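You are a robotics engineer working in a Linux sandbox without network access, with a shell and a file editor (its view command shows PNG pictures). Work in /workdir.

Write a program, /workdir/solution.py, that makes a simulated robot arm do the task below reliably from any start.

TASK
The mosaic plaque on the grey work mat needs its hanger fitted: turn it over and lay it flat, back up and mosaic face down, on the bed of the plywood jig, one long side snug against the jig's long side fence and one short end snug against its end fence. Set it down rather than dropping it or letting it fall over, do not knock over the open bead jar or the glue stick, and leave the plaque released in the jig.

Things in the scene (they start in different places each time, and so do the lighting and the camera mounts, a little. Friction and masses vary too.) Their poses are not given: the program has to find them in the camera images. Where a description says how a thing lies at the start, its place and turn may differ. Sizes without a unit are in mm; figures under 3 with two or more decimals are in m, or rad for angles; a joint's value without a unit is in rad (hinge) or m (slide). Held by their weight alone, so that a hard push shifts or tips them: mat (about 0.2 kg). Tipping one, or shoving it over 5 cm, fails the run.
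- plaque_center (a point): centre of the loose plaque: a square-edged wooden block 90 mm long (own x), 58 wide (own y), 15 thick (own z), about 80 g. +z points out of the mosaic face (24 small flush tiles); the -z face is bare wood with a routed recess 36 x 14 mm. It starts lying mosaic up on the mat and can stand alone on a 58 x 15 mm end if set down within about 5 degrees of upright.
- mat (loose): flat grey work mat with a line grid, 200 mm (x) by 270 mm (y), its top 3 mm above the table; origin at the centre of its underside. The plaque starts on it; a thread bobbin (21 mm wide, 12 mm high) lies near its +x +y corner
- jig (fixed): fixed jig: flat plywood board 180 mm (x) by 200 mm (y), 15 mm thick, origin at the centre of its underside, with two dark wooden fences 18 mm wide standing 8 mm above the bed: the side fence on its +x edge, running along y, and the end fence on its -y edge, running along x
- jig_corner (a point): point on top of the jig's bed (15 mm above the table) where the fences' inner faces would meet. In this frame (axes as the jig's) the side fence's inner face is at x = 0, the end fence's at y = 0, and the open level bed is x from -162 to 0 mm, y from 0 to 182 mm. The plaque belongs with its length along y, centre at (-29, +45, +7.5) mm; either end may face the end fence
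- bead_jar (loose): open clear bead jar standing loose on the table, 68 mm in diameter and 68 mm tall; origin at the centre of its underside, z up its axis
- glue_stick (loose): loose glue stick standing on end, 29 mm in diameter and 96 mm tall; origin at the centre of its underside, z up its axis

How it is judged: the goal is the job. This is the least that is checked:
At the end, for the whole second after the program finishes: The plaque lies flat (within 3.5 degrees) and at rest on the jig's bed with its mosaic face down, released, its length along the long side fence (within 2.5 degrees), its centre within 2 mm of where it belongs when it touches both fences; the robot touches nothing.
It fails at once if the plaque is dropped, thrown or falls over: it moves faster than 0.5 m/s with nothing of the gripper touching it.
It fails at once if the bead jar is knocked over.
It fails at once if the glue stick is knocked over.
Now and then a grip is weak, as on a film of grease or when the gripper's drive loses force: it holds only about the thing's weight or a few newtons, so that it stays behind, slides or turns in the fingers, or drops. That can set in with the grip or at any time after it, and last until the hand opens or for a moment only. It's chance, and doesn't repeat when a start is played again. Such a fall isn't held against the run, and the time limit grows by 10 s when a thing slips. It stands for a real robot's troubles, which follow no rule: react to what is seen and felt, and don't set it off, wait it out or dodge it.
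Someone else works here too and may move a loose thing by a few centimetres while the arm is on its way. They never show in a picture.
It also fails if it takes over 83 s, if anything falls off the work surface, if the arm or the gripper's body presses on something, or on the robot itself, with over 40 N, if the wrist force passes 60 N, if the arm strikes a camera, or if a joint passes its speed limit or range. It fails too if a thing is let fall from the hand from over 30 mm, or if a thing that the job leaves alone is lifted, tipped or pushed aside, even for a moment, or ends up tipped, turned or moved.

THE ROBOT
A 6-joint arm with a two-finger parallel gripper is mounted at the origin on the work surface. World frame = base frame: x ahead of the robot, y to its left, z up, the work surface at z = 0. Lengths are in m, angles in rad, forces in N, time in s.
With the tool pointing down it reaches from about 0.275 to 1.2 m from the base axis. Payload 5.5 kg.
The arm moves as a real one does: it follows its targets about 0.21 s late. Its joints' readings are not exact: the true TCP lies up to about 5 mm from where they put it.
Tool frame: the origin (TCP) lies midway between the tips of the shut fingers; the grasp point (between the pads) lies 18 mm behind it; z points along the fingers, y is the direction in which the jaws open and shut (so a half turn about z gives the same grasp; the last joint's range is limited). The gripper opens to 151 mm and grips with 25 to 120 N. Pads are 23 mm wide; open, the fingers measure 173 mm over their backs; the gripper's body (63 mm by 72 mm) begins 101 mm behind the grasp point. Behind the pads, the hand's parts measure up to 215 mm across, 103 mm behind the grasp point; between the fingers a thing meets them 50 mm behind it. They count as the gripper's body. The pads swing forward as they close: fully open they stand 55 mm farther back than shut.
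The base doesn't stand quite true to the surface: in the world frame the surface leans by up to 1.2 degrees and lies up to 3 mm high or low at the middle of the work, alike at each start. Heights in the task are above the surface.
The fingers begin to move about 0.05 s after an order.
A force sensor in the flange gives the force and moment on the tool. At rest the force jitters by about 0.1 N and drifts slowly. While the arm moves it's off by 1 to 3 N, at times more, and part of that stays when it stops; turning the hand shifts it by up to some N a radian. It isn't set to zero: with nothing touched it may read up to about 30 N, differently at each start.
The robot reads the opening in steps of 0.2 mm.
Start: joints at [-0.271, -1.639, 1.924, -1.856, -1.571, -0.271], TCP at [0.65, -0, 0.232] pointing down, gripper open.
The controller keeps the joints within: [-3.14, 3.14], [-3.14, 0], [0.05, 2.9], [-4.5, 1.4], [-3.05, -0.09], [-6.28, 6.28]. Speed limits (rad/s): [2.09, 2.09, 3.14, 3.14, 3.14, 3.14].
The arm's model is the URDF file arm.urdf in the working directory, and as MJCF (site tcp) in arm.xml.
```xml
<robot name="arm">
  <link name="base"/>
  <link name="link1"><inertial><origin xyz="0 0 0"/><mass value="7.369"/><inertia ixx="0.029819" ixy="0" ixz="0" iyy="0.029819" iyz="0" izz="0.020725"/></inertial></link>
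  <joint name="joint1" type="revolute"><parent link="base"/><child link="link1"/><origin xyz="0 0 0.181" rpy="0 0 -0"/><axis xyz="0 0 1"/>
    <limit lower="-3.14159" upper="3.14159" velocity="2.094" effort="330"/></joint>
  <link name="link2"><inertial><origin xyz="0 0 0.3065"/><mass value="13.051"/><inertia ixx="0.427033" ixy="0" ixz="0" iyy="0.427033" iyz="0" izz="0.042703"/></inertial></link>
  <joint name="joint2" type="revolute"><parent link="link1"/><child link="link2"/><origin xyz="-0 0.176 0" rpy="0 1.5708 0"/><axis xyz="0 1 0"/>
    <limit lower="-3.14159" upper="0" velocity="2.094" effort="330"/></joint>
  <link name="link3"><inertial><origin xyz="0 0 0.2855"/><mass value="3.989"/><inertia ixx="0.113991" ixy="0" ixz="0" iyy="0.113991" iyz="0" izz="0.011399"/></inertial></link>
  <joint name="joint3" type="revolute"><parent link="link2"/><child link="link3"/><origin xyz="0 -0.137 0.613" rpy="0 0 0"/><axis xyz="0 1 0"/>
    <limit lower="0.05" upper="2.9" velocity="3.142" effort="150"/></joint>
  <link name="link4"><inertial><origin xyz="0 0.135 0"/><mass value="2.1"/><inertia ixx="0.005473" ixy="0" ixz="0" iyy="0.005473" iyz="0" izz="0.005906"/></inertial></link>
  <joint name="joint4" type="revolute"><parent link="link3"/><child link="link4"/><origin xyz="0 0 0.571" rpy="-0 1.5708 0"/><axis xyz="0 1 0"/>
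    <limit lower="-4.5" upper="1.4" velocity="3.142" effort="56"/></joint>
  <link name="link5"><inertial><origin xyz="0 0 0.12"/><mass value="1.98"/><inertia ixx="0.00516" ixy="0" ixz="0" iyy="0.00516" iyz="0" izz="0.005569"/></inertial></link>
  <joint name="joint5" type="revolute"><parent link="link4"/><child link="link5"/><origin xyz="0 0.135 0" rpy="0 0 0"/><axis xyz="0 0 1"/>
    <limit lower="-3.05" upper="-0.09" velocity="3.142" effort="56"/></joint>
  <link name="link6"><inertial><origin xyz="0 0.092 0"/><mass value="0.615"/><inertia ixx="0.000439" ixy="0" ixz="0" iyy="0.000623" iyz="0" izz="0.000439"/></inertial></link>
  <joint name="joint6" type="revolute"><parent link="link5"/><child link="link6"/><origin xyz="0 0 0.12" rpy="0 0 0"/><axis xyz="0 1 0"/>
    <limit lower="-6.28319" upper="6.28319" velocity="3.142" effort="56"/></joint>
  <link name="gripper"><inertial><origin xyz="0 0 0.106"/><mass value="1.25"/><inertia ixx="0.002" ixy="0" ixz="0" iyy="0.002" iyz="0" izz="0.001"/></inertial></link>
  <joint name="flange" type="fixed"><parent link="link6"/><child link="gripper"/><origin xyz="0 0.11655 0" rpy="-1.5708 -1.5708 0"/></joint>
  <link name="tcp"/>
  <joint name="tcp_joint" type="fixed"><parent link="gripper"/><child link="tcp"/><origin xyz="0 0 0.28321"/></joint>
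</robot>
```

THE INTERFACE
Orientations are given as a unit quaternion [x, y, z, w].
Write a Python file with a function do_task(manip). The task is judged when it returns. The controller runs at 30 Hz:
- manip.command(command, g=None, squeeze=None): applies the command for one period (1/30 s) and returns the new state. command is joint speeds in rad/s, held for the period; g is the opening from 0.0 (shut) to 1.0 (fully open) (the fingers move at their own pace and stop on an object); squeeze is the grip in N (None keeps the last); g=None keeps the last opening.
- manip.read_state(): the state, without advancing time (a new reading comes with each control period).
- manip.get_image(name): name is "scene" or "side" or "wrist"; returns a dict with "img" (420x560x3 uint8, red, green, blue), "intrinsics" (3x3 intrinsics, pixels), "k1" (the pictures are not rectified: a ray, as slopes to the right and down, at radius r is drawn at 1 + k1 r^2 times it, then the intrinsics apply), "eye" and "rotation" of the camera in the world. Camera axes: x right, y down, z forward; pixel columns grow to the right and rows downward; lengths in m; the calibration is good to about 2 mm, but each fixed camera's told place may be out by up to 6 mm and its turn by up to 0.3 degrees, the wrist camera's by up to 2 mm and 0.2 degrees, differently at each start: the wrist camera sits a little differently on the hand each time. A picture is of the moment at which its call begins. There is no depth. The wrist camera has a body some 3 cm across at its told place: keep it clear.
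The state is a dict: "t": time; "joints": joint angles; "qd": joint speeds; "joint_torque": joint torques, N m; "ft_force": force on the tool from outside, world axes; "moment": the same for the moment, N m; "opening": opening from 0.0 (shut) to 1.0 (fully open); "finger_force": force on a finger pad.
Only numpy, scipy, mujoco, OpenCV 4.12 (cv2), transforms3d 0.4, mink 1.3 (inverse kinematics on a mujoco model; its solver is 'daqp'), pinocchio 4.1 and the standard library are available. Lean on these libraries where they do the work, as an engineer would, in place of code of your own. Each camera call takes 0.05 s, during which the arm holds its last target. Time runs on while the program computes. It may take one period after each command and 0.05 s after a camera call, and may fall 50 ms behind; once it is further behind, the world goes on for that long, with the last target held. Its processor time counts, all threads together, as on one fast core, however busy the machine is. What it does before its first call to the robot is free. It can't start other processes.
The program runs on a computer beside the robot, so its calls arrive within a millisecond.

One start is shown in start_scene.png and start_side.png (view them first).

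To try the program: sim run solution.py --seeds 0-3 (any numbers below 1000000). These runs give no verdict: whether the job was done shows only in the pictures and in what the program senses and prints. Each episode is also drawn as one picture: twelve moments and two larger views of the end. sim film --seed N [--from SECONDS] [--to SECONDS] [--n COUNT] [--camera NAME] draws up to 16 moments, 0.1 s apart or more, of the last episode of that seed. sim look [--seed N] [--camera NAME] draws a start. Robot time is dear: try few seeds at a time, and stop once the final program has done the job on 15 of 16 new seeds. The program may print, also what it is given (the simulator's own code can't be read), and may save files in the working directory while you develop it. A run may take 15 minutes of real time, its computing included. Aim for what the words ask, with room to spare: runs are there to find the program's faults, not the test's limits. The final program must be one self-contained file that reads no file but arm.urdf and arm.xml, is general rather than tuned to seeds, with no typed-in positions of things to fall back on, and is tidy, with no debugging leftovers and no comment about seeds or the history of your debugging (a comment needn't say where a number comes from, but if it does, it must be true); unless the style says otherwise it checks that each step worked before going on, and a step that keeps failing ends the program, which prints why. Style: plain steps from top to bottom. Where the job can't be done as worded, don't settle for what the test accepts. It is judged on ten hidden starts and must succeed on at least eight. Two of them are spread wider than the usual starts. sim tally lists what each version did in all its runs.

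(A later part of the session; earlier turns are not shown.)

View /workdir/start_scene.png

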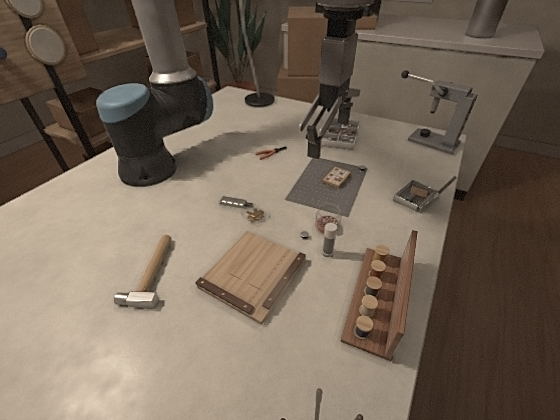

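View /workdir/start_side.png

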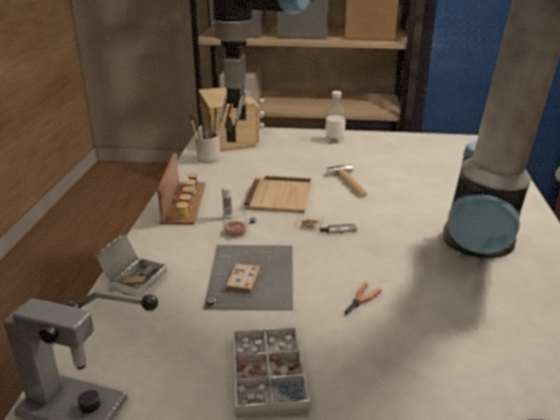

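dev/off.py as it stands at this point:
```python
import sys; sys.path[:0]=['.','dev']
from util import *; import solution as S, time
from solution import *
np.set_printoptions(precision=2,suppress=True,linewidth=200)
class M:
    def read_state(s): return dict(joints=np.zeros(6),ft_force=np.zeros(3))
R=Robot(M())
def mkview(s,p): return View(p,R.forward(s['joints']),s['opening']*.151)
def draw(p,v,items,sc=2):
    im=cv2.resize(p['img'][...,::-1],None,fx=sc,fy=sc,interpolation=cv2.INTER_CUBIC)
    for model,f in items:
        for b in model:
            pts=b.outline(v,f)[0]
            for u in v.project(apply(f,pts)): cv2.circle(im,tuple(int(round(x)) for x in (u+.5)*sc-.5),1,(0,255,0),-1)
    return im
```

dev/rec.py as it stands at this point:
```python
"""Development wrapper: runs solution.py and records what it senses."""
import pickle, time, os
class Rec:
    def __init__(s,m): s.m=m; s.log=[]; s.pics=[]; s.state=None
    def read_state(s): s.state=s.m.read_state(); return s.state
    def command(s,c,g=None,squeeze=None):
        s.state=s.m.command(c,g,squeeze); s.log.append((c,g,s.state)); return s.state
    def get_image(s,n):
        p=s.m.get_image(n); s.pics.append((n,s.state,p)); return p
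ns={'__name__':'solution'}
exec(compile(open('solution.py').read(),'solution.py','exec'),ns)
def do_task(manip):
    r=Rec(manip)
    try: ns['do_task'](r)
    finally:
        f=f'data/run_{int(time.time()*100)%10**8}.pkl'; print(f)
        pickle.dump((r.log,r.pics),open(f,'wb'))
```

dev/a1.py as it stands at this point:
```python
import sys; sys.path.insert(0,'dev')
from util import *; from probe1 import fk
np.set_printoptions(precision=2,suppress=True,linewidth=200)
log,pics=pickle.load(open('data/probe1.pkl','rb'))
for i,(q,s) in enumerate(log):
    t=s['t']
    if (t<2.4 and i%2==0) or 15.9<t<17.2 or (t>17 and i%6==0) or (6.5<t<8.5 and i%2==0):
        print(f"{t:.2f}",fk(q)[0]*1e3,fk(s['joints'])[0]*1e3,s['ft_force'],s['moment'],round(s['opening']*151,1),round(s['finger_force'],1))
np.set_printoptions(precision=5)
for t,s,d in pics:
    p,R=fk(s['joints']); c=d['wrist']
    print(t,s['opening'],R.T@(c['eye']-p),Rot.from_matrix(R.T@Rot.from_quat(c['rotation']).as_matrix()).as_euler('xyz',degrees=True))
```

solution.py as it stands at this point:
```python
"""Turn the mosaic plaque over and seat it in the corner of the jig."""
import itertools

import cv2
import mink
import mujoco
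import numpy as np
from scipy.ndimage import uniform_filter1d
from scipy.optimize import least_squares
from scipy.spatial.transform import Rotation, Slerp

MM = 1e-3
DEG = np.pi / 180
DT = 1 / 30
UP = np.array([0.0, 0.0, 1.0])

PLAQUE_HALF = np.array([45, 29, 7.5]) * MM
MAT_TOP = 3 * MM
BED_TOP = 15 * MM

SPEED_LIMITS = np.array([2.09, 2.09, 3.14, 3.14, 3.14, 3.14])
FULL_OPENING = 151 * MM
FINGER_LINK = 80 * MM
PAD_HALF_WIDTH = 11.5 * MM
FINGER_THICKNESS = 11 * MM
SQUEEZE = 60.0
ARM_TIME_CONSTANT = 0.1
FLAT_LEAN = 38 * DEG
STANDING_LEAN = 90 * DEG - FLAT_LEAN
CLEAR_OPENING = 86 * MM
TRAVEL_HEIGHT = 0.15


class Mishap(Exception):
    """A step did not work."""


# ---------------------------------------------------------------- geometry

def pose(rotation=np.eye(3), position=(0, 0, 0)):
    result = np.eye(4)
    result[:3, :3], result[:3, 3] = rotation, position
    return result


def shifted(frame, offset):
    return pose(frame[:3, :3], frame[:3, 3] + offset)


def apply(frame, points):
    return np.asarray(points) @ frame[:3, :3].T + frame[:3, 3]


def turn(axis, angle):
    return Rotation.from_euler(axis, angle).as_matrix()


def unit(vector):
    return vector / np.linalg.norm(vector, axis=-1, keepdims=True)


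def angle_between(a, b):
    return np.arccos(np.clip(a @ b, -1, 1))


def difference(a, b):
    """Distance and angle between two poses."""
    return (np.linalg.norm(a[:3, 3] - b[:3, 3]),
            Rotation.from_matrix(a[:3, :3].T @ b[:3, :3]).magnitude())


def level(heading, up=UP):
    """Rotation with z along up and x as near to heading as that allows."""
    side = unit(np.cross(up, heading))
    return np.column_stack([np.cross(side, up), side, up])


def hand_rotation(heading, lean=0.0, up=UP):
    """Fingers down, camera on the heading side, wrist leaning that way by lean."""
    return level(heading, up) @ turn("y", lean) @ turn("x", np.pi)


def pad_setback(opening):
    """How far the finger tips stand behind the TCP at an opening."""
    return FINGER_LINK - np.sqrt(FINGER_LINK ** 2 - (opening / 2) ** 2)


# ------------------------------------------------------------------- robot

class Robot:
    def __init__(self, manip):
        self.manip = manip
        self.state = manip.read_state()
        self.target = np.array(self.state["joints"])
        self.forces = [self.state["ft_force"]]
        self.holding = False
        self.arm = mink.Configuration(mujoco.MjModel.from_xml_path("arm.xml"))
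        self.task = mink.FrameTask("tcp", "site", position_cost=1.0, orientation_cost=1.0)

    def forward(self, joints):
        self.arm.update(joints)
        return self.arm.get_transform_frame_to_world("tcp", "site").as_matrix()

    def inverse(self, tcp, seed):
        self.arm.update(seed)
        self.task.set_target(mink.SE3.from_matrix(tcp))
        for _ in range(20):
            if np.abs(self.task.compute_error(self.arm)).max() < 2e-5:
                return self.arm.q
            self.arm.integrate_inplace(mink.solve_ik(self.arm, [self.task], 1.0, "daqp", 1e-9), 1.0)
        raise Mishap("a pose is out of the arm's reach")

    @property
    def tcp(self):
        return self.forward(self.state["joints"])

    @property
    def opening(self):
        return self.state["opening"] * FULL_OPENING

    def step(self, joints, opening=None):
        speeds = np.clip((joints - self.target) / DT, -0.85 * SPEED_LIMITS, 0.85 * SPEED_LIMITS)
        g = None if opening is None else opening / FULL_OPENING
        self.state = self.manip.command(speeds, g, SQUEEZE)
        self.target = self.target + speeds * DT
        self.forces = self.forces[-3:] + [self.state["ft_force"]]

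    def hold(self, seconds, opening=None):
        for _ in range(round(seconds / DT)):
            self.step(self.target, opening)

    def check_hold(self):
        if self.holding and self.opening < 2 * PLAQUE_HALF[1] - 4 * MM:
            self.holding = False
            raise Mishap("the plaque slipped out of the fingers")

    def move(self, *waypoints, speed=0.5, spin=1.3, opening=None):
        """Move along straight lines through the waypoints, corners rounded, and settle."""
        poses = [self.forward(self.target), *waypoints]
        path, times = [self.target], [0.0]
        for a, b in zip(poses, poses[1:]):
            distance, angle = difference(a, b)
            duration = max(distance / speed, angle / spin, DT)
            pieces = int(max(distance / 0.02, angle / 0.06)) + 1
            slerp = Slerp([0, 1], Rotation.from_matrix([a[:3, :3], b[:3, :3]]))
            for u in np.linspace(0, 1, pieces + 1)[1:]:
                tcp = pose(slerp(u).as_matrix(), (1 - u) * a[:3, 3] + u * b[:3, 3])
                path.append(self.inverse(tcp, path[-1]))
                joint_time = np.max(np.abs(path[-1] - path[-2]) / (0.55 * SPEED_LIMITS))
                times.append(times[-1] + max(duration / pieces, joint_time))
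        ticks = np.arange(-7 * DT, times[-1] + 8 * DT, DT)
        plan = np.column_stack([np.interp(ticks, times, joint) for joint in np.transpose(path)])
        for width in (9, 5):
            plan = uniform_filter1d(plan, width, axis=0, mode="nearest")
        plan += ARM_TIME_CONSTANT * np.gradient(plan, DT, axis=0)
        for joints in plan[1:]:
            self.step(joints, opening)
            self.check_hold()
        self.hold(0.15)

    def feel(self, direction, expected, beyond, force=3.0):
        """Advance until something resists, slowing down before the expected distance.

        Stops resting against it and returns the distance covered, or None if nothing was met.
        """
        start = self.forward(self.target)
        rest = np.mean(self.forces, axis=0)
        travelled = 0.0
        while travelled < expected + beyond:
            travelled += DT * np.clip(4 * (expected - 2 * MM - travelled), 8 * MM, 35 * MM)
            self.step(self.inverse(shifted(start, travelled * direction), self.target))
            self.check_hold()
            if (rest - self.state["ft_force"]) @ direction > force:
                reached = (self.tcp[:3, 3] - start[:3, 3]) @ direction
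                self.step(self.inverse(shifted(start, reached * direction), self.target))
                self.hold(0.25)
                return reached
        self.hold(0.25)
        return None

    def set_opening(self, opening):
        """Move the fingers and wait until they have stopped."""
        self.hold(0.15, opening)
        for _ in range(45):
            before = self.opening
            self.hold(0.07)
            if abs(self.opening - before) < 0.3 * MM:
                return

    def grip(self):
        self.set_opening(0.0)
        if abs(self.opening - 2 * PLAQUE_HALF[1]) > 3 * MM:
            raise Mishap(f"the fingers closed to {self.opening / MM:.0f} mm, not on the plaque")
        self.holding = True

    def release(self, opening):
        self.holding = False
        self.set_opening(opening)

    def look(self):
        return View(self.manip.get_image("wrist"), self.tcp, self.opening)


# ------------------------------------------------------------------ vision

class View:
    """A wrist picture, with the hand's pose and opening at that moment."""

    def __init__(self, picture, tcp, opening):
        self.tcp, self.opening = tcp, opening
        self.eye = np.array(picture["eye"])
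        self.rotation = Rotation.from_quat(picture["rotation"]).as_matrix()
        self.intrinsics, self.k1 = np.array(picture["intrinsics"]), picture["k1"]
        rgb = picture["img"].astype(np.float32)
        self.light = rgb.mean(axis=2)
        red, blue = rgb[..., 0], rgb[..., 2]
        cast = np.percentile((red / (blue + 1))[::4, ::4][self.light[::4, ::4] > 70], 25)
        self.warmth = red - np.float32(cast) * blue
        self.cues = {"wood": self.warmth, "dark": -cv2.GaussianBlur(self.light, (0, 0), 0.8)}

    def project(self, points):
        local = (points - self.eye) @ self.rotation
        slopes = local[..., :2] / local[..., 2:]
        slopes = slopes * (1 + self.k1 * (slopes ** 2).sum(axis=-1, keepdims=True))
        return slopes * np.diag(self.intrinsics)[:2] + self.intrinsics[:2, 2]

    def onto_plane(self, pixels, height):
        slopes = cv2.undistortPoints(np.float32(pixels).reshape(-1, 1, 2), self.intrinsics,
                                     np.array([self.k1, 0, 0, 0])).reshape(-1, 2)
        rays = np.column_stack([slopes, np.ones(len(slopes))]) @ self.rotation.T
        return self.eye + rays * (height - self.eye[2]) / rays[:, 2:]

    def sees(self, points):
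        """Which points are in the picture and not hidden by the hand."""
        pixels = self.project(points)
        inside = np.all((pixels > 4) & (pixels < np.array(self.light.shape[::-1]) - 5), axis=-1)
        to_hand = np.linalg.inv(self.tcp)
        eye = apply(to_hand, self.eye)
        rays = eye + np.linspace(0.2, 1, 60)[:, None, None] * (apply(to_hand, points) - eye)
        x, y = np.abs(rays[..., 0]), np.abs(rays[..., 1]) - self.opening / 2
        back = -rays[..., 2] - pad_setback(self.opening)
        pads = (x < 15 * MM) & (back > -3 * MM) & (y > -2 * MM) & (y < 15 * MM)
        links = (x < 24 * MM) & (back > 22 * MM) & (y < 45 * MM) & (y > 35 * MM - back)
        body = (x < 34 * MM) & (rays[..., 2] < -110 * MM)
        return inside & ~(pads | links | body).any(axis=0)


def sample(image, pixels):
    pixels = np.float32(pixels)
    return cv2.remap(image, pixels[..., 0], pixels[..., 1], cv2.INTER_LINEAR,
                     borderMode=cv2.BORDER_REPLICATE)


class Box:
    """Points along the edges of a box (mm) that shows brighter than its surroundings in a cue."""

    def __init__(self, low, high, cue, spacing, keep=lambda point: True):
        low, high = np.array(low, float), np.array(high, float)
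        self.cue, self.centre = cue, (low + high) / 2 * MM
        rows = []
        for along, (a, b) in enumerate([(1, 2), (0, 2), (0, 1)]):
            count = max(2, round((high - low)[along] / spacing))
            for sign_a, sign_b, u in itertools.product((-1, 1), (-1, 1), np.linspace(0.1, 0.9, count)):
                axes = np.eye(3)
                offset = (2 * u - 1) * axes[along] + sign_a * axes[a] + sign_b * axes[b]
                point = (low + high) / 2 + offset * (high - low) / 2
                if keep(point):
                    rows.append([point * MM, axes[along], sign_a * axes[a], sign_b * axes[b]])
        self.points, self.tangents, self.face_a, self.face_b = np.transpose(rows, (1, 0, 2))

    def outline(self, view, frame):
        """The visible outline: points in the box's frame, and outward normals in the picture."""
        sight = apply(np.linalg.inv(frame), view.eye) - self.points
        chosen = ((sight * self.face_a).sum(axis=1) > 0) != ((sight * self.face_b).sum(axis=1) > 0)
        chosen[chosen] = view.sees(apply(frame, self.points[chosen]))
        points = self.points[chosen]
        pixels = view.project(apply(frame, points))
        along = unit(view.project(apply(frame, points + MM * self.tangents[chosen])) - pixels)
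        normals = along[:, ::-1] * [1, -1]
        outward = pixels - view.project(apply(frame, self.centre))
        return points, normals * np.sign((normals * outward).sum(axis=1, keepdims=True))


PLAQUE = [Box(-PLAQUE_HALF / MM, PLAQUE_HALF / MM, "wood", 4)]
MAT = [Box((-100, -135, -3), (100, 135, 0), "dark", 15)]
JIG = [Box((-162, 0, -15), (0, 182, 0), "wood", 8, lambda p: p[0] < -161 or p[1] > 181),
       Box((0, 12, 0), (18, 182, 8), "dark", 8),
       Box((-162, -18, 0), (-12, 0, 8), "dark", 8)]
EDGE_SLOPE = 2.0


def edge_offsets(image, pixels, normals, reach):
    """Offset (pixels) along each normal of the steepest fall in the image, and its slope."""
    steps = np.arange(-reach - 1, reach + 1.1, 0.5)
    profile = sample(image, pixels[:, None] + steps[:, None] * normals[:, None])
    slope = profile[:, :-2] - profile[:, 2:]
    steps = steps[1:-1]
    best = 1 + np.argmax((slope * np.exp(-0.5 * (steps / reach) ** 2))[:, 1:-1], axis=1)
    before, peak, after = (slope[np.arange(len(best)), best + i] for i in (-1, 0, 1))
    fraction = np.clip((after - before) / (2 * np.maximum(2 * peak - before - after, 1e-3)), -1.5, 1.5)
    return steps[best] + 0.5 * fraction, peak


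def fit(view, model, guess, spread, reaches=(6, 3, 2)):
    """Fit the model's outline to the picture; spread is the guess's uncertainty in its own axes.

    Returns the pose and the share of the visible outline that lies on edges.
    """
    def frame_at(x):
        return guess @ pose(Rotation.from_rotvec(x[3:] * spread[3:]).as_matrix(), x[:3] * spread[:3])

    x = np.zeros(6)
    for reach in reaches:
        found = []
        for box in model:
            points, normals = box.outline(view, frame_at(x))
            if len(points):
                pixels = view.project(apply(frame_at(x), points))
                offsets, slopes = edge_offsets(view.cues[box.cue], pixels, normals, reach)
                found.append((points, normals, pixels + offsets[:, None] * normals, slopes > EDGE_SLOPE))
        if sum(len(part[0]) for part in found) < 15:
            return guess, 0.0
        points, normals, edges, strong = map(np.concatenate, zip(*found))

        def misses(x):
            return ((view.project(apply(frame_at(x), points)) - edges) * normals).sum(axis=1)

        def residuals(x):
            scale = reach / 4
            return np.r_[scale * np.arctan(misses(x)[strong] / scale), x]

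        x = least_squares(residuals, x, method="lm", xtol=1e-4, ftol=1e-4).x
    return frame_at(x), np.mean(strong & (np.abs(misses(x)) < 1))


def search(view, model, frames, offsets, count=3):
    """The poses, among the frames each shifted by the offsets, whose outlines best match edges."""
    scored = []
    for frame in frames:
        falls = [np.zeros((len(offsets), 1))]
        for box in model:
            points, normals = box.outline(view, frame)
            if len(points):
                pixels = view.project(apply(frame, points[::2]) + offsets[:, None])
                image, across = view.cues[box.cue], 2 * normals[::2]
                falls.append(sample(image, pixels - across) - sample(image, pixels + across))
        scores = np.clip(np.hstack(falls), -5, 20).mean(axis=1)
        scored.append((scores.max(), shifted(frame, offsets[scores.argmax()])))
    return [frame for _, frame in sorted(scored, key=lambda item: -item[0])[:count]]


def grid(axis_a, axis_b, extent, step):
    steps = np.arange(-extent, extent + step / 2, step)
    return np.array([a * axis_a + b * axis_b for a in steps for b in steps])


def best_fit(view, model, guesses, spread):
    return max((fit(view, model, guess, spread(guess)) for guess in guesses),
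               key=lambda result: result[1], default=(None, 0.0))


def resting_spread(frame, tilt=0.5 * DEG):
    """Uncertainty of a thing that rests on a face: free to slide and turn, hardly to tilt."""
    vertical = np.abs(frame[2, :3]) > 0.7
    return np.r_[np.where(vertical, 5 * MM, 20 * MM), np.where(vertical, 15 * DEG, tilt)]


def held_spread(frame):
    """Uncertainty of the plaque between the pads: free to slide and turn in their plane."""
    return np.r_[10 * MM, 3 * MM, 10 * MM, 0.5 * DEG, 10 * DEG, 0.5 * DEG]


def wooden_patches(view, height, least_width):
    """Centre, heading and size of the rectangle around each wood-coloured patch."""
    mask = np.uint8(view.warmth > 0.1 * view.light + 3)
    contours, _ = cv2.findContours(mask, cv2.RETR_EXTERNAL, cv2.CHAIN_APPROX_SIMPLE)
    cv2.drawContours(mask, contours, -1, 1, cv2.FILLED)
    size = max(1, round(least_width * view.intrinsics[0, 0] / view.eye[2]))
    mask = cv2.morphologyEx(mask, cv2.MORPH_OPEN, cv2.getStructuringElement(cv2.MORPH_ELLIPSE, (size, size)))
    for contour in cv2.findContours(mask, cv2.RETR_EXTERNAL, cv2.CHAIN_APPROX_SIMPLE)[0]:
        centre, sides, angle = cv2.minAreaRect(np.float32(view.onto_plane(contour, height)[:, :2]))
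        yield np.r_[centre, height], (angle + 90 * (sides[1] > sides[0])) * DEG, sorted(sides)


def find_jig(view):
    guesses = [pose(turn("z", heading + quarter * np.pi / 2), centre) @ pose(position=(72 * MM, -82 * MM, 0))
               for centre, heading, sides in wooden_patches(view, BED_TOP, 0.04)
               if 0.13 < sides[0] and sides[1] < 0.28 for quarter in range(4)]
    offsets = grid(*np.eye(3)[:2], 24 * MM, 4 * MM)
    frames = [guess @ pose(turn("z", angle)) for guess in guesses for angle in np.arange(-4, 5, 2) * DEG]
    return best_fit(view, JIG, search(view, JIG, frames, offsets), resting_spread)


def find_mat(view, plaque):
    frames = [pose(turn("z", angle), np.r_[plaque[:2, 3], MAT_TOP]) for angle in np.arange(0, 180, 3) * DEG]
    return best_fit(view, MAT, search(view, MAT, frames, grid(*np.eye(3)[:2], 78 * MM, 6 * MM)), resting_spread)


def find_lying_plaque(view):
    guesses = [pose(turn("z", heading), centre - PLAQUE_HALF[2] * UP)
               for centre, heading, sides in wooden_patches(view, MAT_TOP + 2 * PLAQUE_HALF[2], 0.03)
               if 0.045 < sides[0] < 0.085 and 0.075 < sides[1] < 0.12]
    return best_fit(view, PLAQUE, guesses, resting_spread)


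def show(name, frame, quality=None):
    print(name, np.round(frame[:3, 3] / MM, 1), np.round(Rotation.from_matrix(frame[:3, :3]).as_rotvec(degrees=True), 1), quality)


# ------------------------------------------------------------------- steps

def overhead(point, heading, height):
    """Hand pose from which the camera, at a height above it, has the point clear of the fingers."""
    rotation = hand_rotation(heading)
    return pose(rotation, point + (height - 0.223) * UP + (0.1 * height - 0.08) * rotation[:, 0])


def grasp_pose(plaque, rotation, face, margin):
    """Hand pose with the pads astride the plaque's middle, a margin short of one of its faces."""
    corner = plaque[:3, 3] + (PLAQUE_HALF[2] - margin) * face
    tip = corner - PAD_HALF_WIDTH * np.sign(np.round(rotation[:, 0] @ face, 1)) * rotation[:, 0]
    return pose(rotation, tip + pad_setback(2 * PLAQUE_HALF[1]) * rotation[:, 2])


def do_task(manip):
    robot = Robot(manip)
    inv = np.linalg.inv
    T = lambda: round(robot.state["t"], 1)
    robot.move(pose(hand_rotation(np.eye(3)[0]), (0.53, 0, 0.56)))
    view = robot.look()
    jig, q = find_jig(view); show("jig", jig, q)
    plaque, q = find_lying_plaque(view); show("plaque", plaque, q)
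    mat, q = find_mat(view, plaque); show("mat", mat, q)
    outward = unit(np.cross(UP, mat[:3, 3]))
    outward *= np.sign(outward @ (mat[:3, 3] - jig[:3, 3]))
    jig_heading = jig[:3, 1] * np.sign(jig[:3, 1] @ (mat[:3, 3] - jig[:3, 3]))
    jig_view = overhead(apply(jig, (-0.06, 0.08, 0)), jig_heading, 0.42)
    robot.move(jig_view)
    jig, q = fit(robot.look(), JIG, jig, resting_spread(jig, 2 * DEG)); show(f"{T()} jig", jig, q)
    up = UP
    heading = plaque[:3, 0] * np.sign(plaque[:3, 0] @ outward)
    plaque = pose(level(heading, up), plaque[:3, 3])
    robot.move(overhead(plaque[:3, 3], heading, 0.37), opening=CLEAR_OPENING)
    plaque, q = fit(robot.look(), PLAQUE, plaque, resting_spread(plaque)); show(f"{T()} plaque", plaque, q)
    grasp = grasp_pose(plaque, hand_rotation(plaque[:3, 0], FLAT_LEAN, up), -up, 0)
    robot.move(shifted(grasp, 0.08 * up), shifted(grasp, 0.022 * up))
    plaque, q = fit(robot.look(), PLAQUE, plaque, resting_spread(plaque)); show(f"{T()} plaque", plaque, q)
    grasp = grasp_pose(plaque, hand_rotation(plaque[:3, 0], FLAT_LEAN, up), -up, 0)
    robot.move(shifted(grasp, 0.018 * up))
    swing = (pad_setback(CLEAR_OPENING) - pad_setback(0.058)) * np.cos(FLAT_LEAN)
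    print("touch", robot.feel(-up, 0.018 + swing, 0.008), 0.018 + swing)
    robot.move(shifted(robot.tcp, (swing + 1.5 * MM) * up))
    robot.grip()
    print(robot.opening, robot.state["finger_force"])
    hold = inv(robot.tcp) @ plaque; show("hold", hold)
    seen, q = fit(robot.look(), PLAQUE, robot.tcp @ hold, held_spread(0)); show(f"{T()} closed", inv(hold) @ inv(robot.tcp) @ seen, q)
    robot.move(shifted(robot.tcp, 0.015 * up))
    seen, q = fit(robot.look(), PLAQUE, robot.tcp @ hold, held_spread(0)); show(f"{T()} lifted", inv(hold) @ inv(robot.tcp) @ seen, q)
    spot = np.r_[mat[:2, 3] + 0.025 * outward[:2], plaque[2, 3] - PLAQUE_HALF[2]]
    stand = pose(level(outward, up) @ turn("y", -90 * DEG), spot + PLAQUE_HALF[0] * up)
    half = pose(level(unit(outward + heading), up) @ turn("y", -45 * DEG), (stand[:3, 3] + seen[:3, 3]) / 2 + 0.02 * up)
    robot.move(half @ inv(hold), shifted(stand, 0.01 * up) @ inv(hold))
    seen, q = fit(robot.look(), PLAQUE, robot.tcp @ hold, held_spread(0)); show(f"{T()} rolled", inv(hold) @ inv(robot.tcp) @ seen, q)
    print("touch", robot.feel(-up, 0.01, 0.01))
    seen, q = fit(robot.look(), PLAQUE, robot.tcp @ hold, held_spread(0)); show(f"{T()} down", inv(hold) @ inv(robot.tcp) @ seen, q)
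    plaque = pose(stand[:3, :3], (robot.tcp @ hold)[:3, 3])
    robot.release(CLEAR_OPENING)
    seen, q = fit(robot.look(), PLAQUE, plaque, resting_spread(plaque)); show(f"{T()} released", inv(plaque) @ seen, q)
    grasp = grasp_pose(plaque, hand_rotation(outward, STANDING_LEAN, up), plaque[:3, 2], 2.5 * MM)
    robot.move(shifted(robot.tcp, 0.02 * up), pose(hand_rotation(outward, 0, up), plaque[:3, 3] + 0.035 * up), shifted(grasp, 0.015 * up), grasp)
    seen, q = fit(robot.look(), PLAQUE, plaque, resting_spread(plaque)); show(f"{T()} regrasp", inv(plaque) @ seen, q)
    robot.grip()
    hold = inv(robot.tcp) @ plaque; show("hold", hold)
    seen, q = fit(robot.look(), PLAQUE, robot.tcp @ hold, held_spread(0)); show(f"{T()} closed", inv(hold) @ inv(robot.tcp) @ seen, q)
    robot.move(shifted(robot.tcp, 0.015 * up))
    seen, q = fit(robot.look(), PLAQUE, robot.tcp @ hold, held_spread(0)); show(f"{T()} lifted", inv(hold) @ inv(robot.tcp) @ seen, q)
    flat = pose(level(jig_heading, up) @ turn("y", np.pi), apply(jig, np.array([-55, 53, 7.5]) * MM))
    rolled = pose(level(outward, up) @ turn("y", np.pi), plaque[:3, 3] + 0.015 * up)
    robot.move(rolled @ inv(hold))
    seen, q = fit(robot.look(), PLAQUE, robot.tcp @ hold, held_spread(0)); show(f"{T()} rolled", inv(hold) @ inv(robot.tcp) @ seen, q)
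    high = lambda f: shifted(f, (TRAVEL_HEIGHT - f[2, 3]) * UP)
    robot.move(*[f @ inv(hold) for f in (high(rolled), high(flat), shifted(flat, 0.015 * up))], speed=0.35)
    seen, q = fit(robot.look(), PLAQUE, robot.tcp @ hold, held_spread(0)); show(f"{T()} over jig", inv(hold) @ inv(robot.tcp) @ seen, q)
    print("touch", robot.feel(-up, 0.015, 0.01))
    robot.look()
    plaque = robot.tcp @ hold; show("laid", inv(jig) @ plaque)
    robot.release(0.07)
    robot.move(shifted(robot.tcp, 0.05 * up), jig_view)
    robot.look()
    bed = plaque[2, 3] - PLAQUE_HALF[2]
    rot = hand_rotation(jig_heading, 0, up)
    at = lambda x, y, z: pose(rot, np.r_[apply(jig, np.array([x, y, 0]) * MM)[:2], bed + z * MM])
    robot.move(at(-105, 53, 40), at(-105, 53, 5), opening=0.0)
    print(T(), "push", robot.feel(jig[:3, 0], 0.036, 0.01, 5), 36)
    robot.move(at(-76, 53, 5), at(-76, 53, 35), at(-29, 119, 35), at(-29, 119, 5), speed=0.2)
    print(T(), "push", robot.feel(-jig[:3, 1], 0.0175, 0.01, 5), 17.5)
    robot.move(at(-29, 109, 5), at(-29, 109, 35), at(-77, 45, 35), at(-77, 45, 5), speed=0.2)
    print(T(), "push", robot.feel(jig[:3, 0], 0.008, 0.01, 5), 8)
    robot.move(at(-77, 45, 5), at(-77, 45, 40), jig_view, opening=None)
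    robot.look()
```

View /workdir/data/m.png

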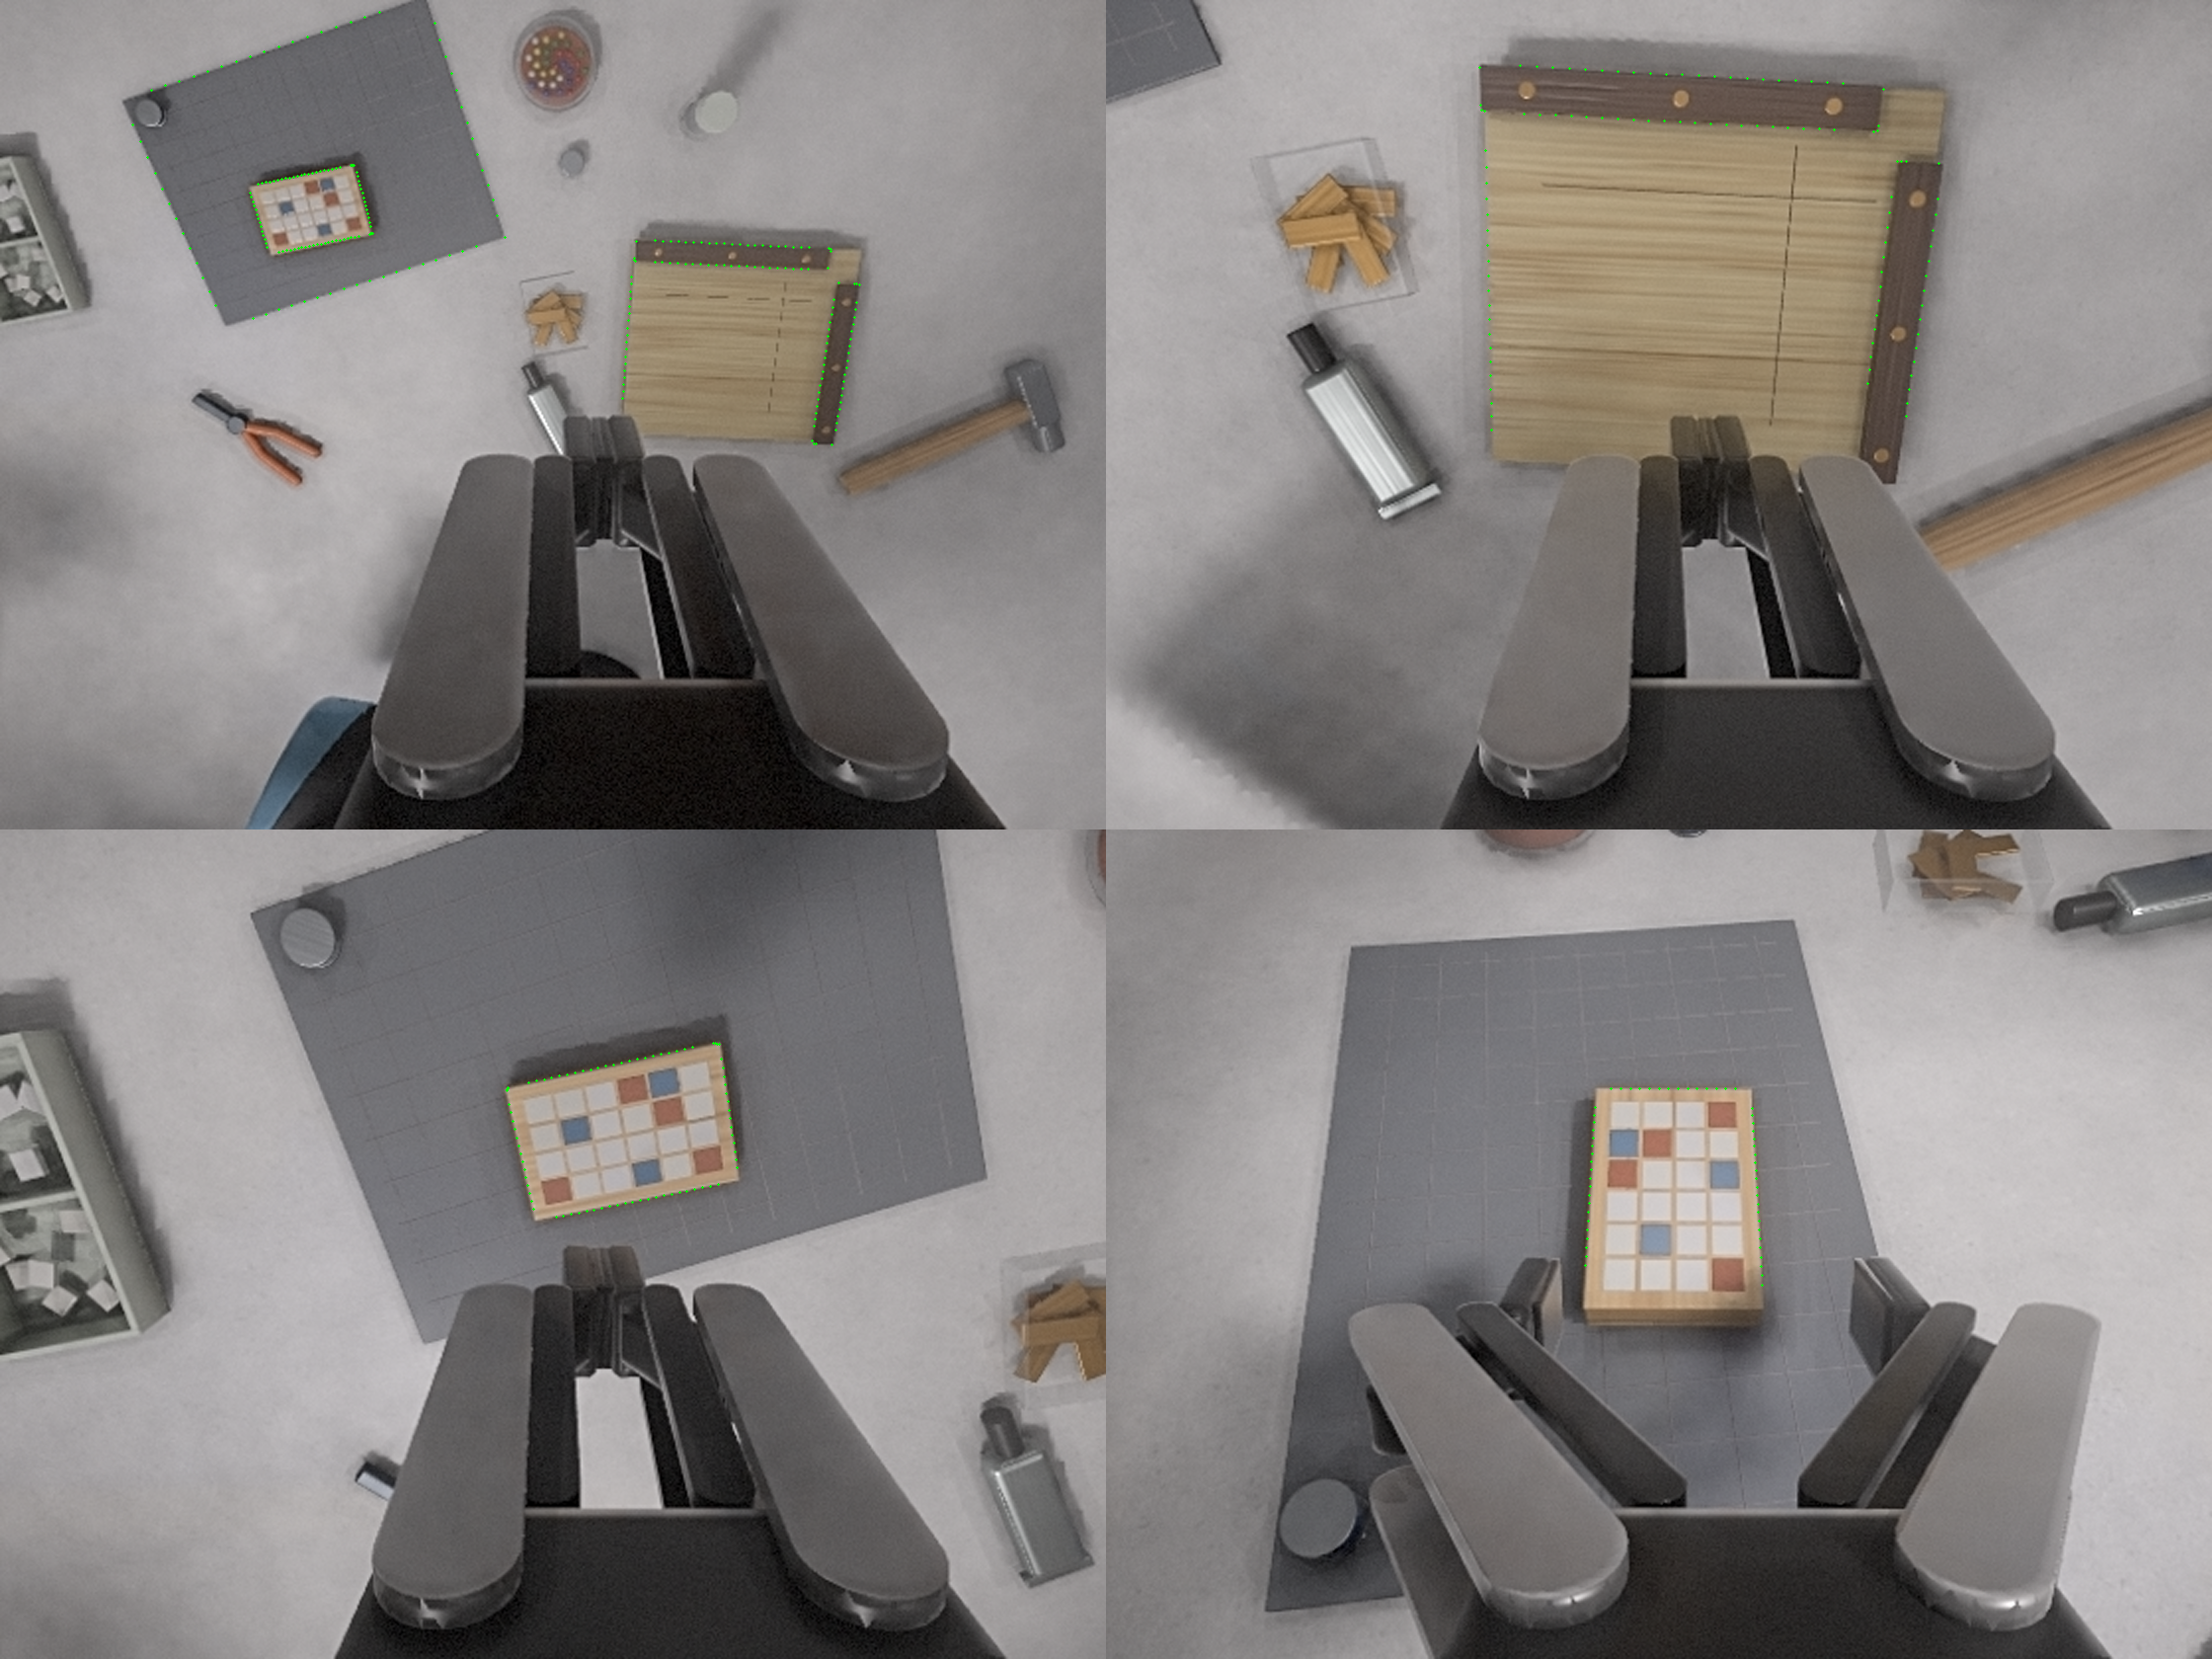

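```bash
cd /workdir; python3 - <<'E'
s=open('solution.py').read()
s=s.replace("""        links = (x < 24 * MM) & (back > 22 * MM) & (y < 45 * MM) & (y > 35 * MM - back)
""","""        inner_edge = np.interp(back, [35 * MM, 115 * MM], [0, 5 * MM - self.opening / 2])
        links = (x < 20 * MM) & (back > 30 * MM) & (y > inner_edge) & (y < 36 * MM)
""").replace("pads = (x < 15 * MM) & (back > -3 * MM) & (y > -2 * MM) & (y < 15 * MM)","pads = (x < 14 * MM) & (back > -2 * MM) & (y > -2 * MM) & (y < 14 * MM)")
open('solution.py','w').write(s)
E
python3 - <<'E'
import sys; sys.path[:0]=['dev']
from off import *
log,pics=pickle.load(open('data/probe1.pkl','rb'))
ims=[]
for i in (2,4,5,7):
  t,s,d=pics[i]; v=mkview(s,d['wrist'])
  uv=np.stack(np.meshgrid(np.arange(0,560,4),np.arange(180,420,4)),-1).reshape(-1,2)
  ok=v.sees(v.onto_plane(uv,0)); im=cv2.resize(d['wrist']['img'][...,::-1],None,fx=2,fy=2)
  for u in uv[~ok]: cv2.circle(im,tuple(int(x) for x in u*2),1,(0,255,0),-1)
  ims.append(im[340:])
mont(ims,2,'data/m.png')
E
```

View /workdir/data/m.png

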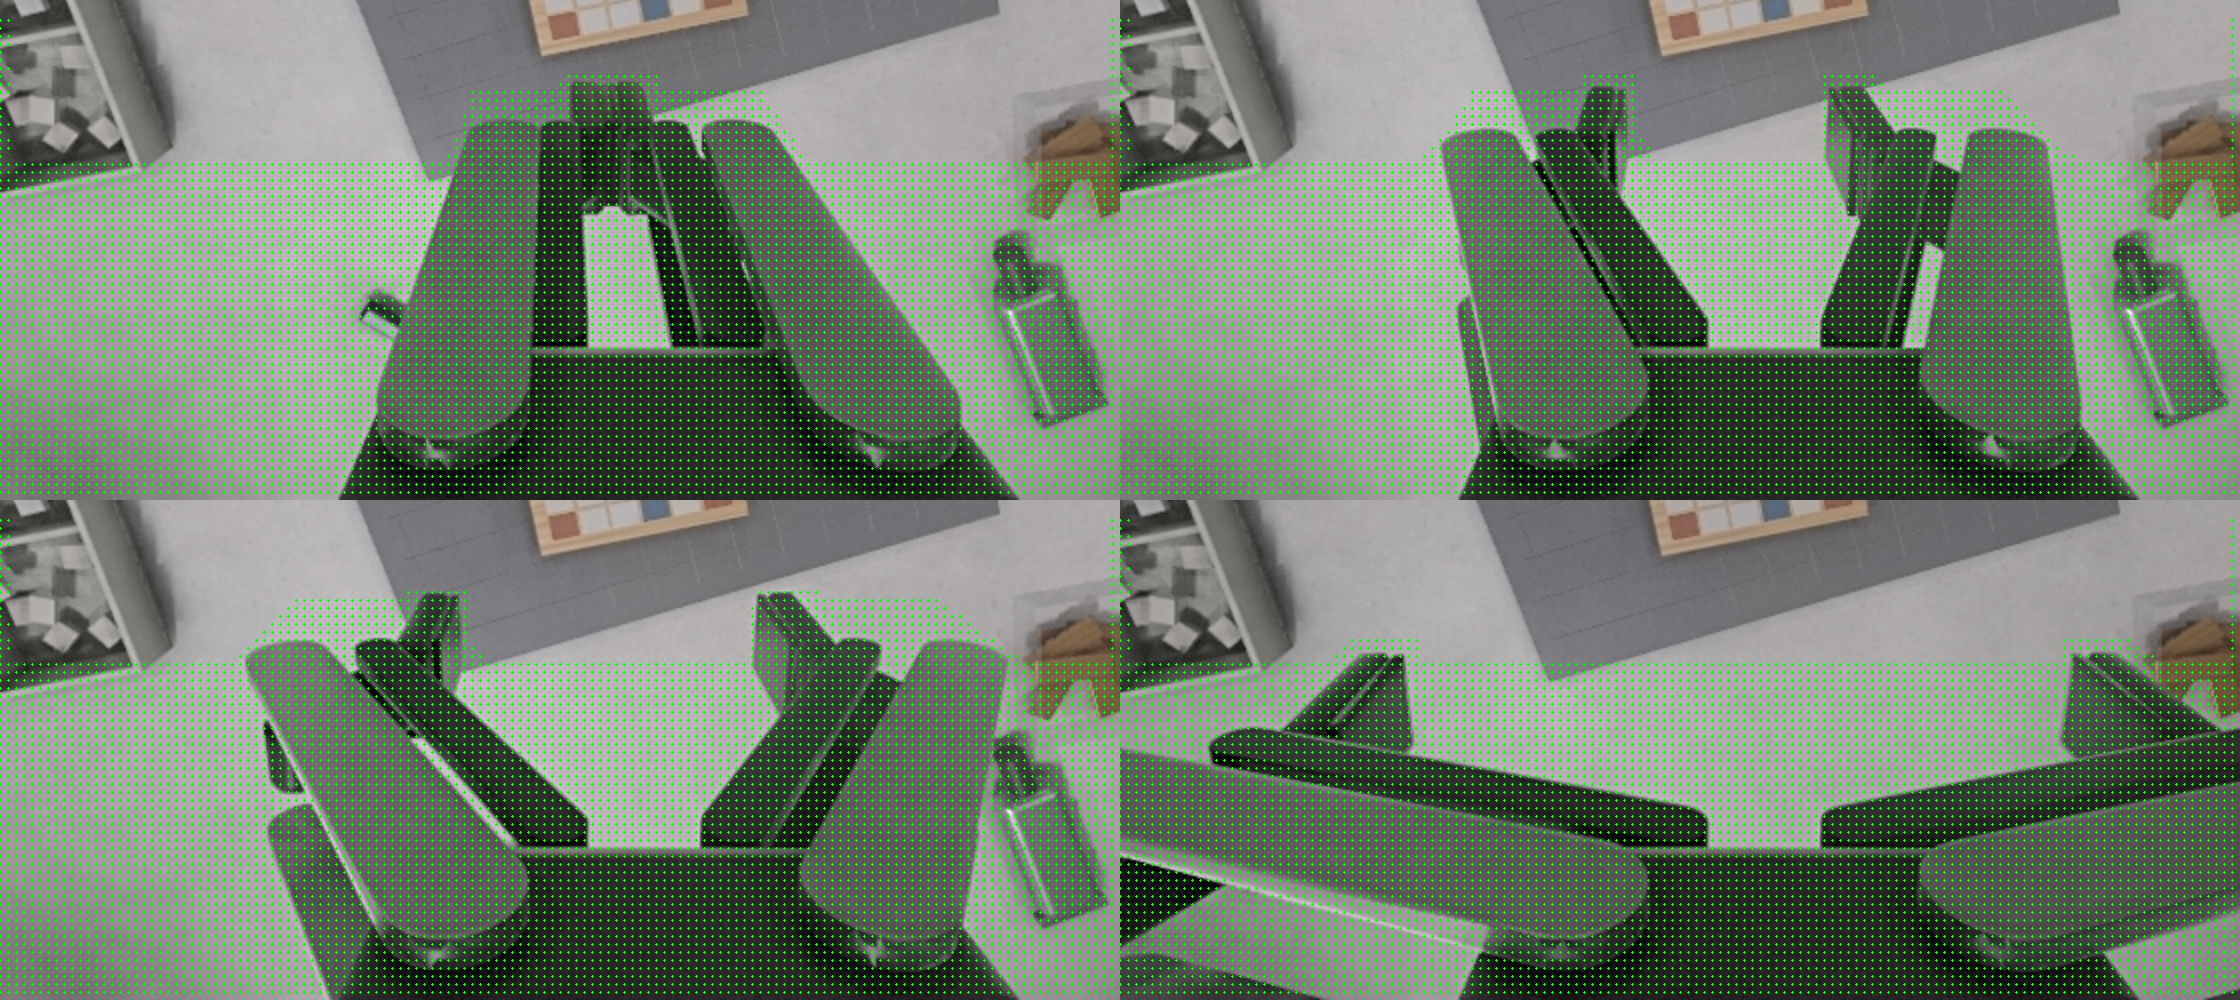

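```bash
cd /workdir; python3 - <<'E'
s=open('solution.py').read()
a=s.index("        rays = eye + np.linspace"); b=s.index("def sample(")
s=s[:a]+"""        sight = apply(to_hand, points) - eye
        shares = (np.arange(-170, 1, 4)[:, None] * MM - eye[2]) / sight[:, 2]
        rays = eye + np.minimum(shares, 1)[..., None] * sight
        x, y = np.abs(rays[..., 0]), np.abs(rays[..., 1]) - self.opening / 2
        back = -rays[..., 2] - pad_setback(self.opening)
        pads = (x < 14 * MM) & (back > -2 * MM) & (back < 55 * MM) & (y > -2 * MM) & (y < 14 * MM)
        inner_edge = np.interp(back + pad_setback(self.opening),
                               [50 * MM + pad_setback(self.opening), 130 * MM], [0, 3 * MM - self.opening / 2])
        links = (x < 20 * MM) & (back > 42 * MM) & (y > inner_edge) & (y < 36 * MM)
        body = (x < 33 * MM) & (rays[..., 2] < -150 * MM) & (np.abs(rays[..., 1]) < 45 * MM)
        return inside & ~(pads | links | body).any(axis=0)


"""+s[b:]
open('solution.py','w').write(s)
E
python3 - <<'E'
import sys; sys.path[:0]=['dev']
from off import *
log,pics=pickle.load(open('data/probe1.pkl','rb'))
ims=[]
for i in (2,4,5,7):
  t,s,d=pics[i]; v=mkview(s,d['wrist'])
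  uv=np.stack(np.meshgrid(np.arange(0,560,4),np.arange(180,420,4)),-1).reshape(-1,2)
  ok=v.sees(v.onto_plane(uv,0)); im=cv2.resize(d['wrist']['img'][...,::-1],None,fx=2,fy=2)
  for u in uv[~ok]: cv2.circle(im,tuple(int(x) for x in u*2),1,(0,255,0),-1)
  ims.append(im[340:])
mont(ims,2,'data/m.png')
E
sim run dev/rec.py --seeds 1
```

View /workdir/data/m.png

```text
seed 1: ran (36.26 s, 0.21 s of it while the program computed)
  peaks (forces smoothed over 0.04 s; joint_speed as a share of its limit): {'wrist_N': 15.92, 'joint_speed': 0.54}
  printed:
    jig [ 495.4 -234.1   13.3] [-0.  -0.  -2.8] 0.9645390070921985
    plaque [547.3 229.9  13.9] [  0.   -0.  101.2] 0.775
    mat [578.5 222.4   6.1] [ 0.1  0.  17.5] 1.0
    3.4 jig [ 495.5 -236.6   14.2] [ 0.1  0.6 -2.8] 0.9928057553956835
    4.8 plaque [545.7 228.8  16.3] [  0.   -0.  101.7] 1.0
    6.1 plaque [545.6 230.8  14.3] [  0.3  -0.4 101.7] 1.0
    touch 0.025036855960514665 0.023592986545852776
    0.05549250000000001 63.0414418617147
    hold [  7.3  -0.7 -10.9] [169.9   0.  -59.3] None
    9.6 closed [-0.2  0.2  0.1] [ 0.  -0.3 -0.1] 1.0
    10.3 lifted [-0.2  0.3 -0. ] [-0.2 -0.1 -0.2] 1.0
    12.2 rolled [-0.5  0.2 -0.2] [-0.1  0.3  0. ] 0.9411764705882353
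    touch 0.011653563188441324
    13.8 down [-0.2  0.2 -0.2] [-0.1 -0.2 -0.1] 0.9803921568627451
    14.2 released [-0.5 -0.1  0.9] [-1.  -0.4 -0.1] 0.9625
    16.3 regrasp [ 1.1 -1.1 -1.8] [-1.1 -0.1  0.4] 0.9622641509433962
    hold [-8.1 -0.3 -9.2] [-58.6  -0.  170.2] None
    16.7 closed [ 1.1  0.4 -0.5] [-0.1 -1.1  0.2] 0.9615384615384616
    17.4 lifted [ 1.1  0.4 -1.2] [-0.1 -1.3  0.2] 1.0
    19.2 rolled [ 1.2  0.6 -0.4] [-0.1 -4.4  0.1] 1.0
    21.7 over jig [ 1.8  0.6 -2.7] [-0.  -1.4  0. ] 0.5555555555555556
    touch 0.017391485817312008
    laid [-54.9  53.    5. ] [-127.   127.    -0.7] None
    26.1 push 0.03735890679823081 36
    29.8 push 0.015402872938289501 17.5
    32.4 push 0.00940988900454756 8
    data/run_22048688.pkl
seed 1 drawn, picture: /workdir/pics/film_4_1.png
1 run
```

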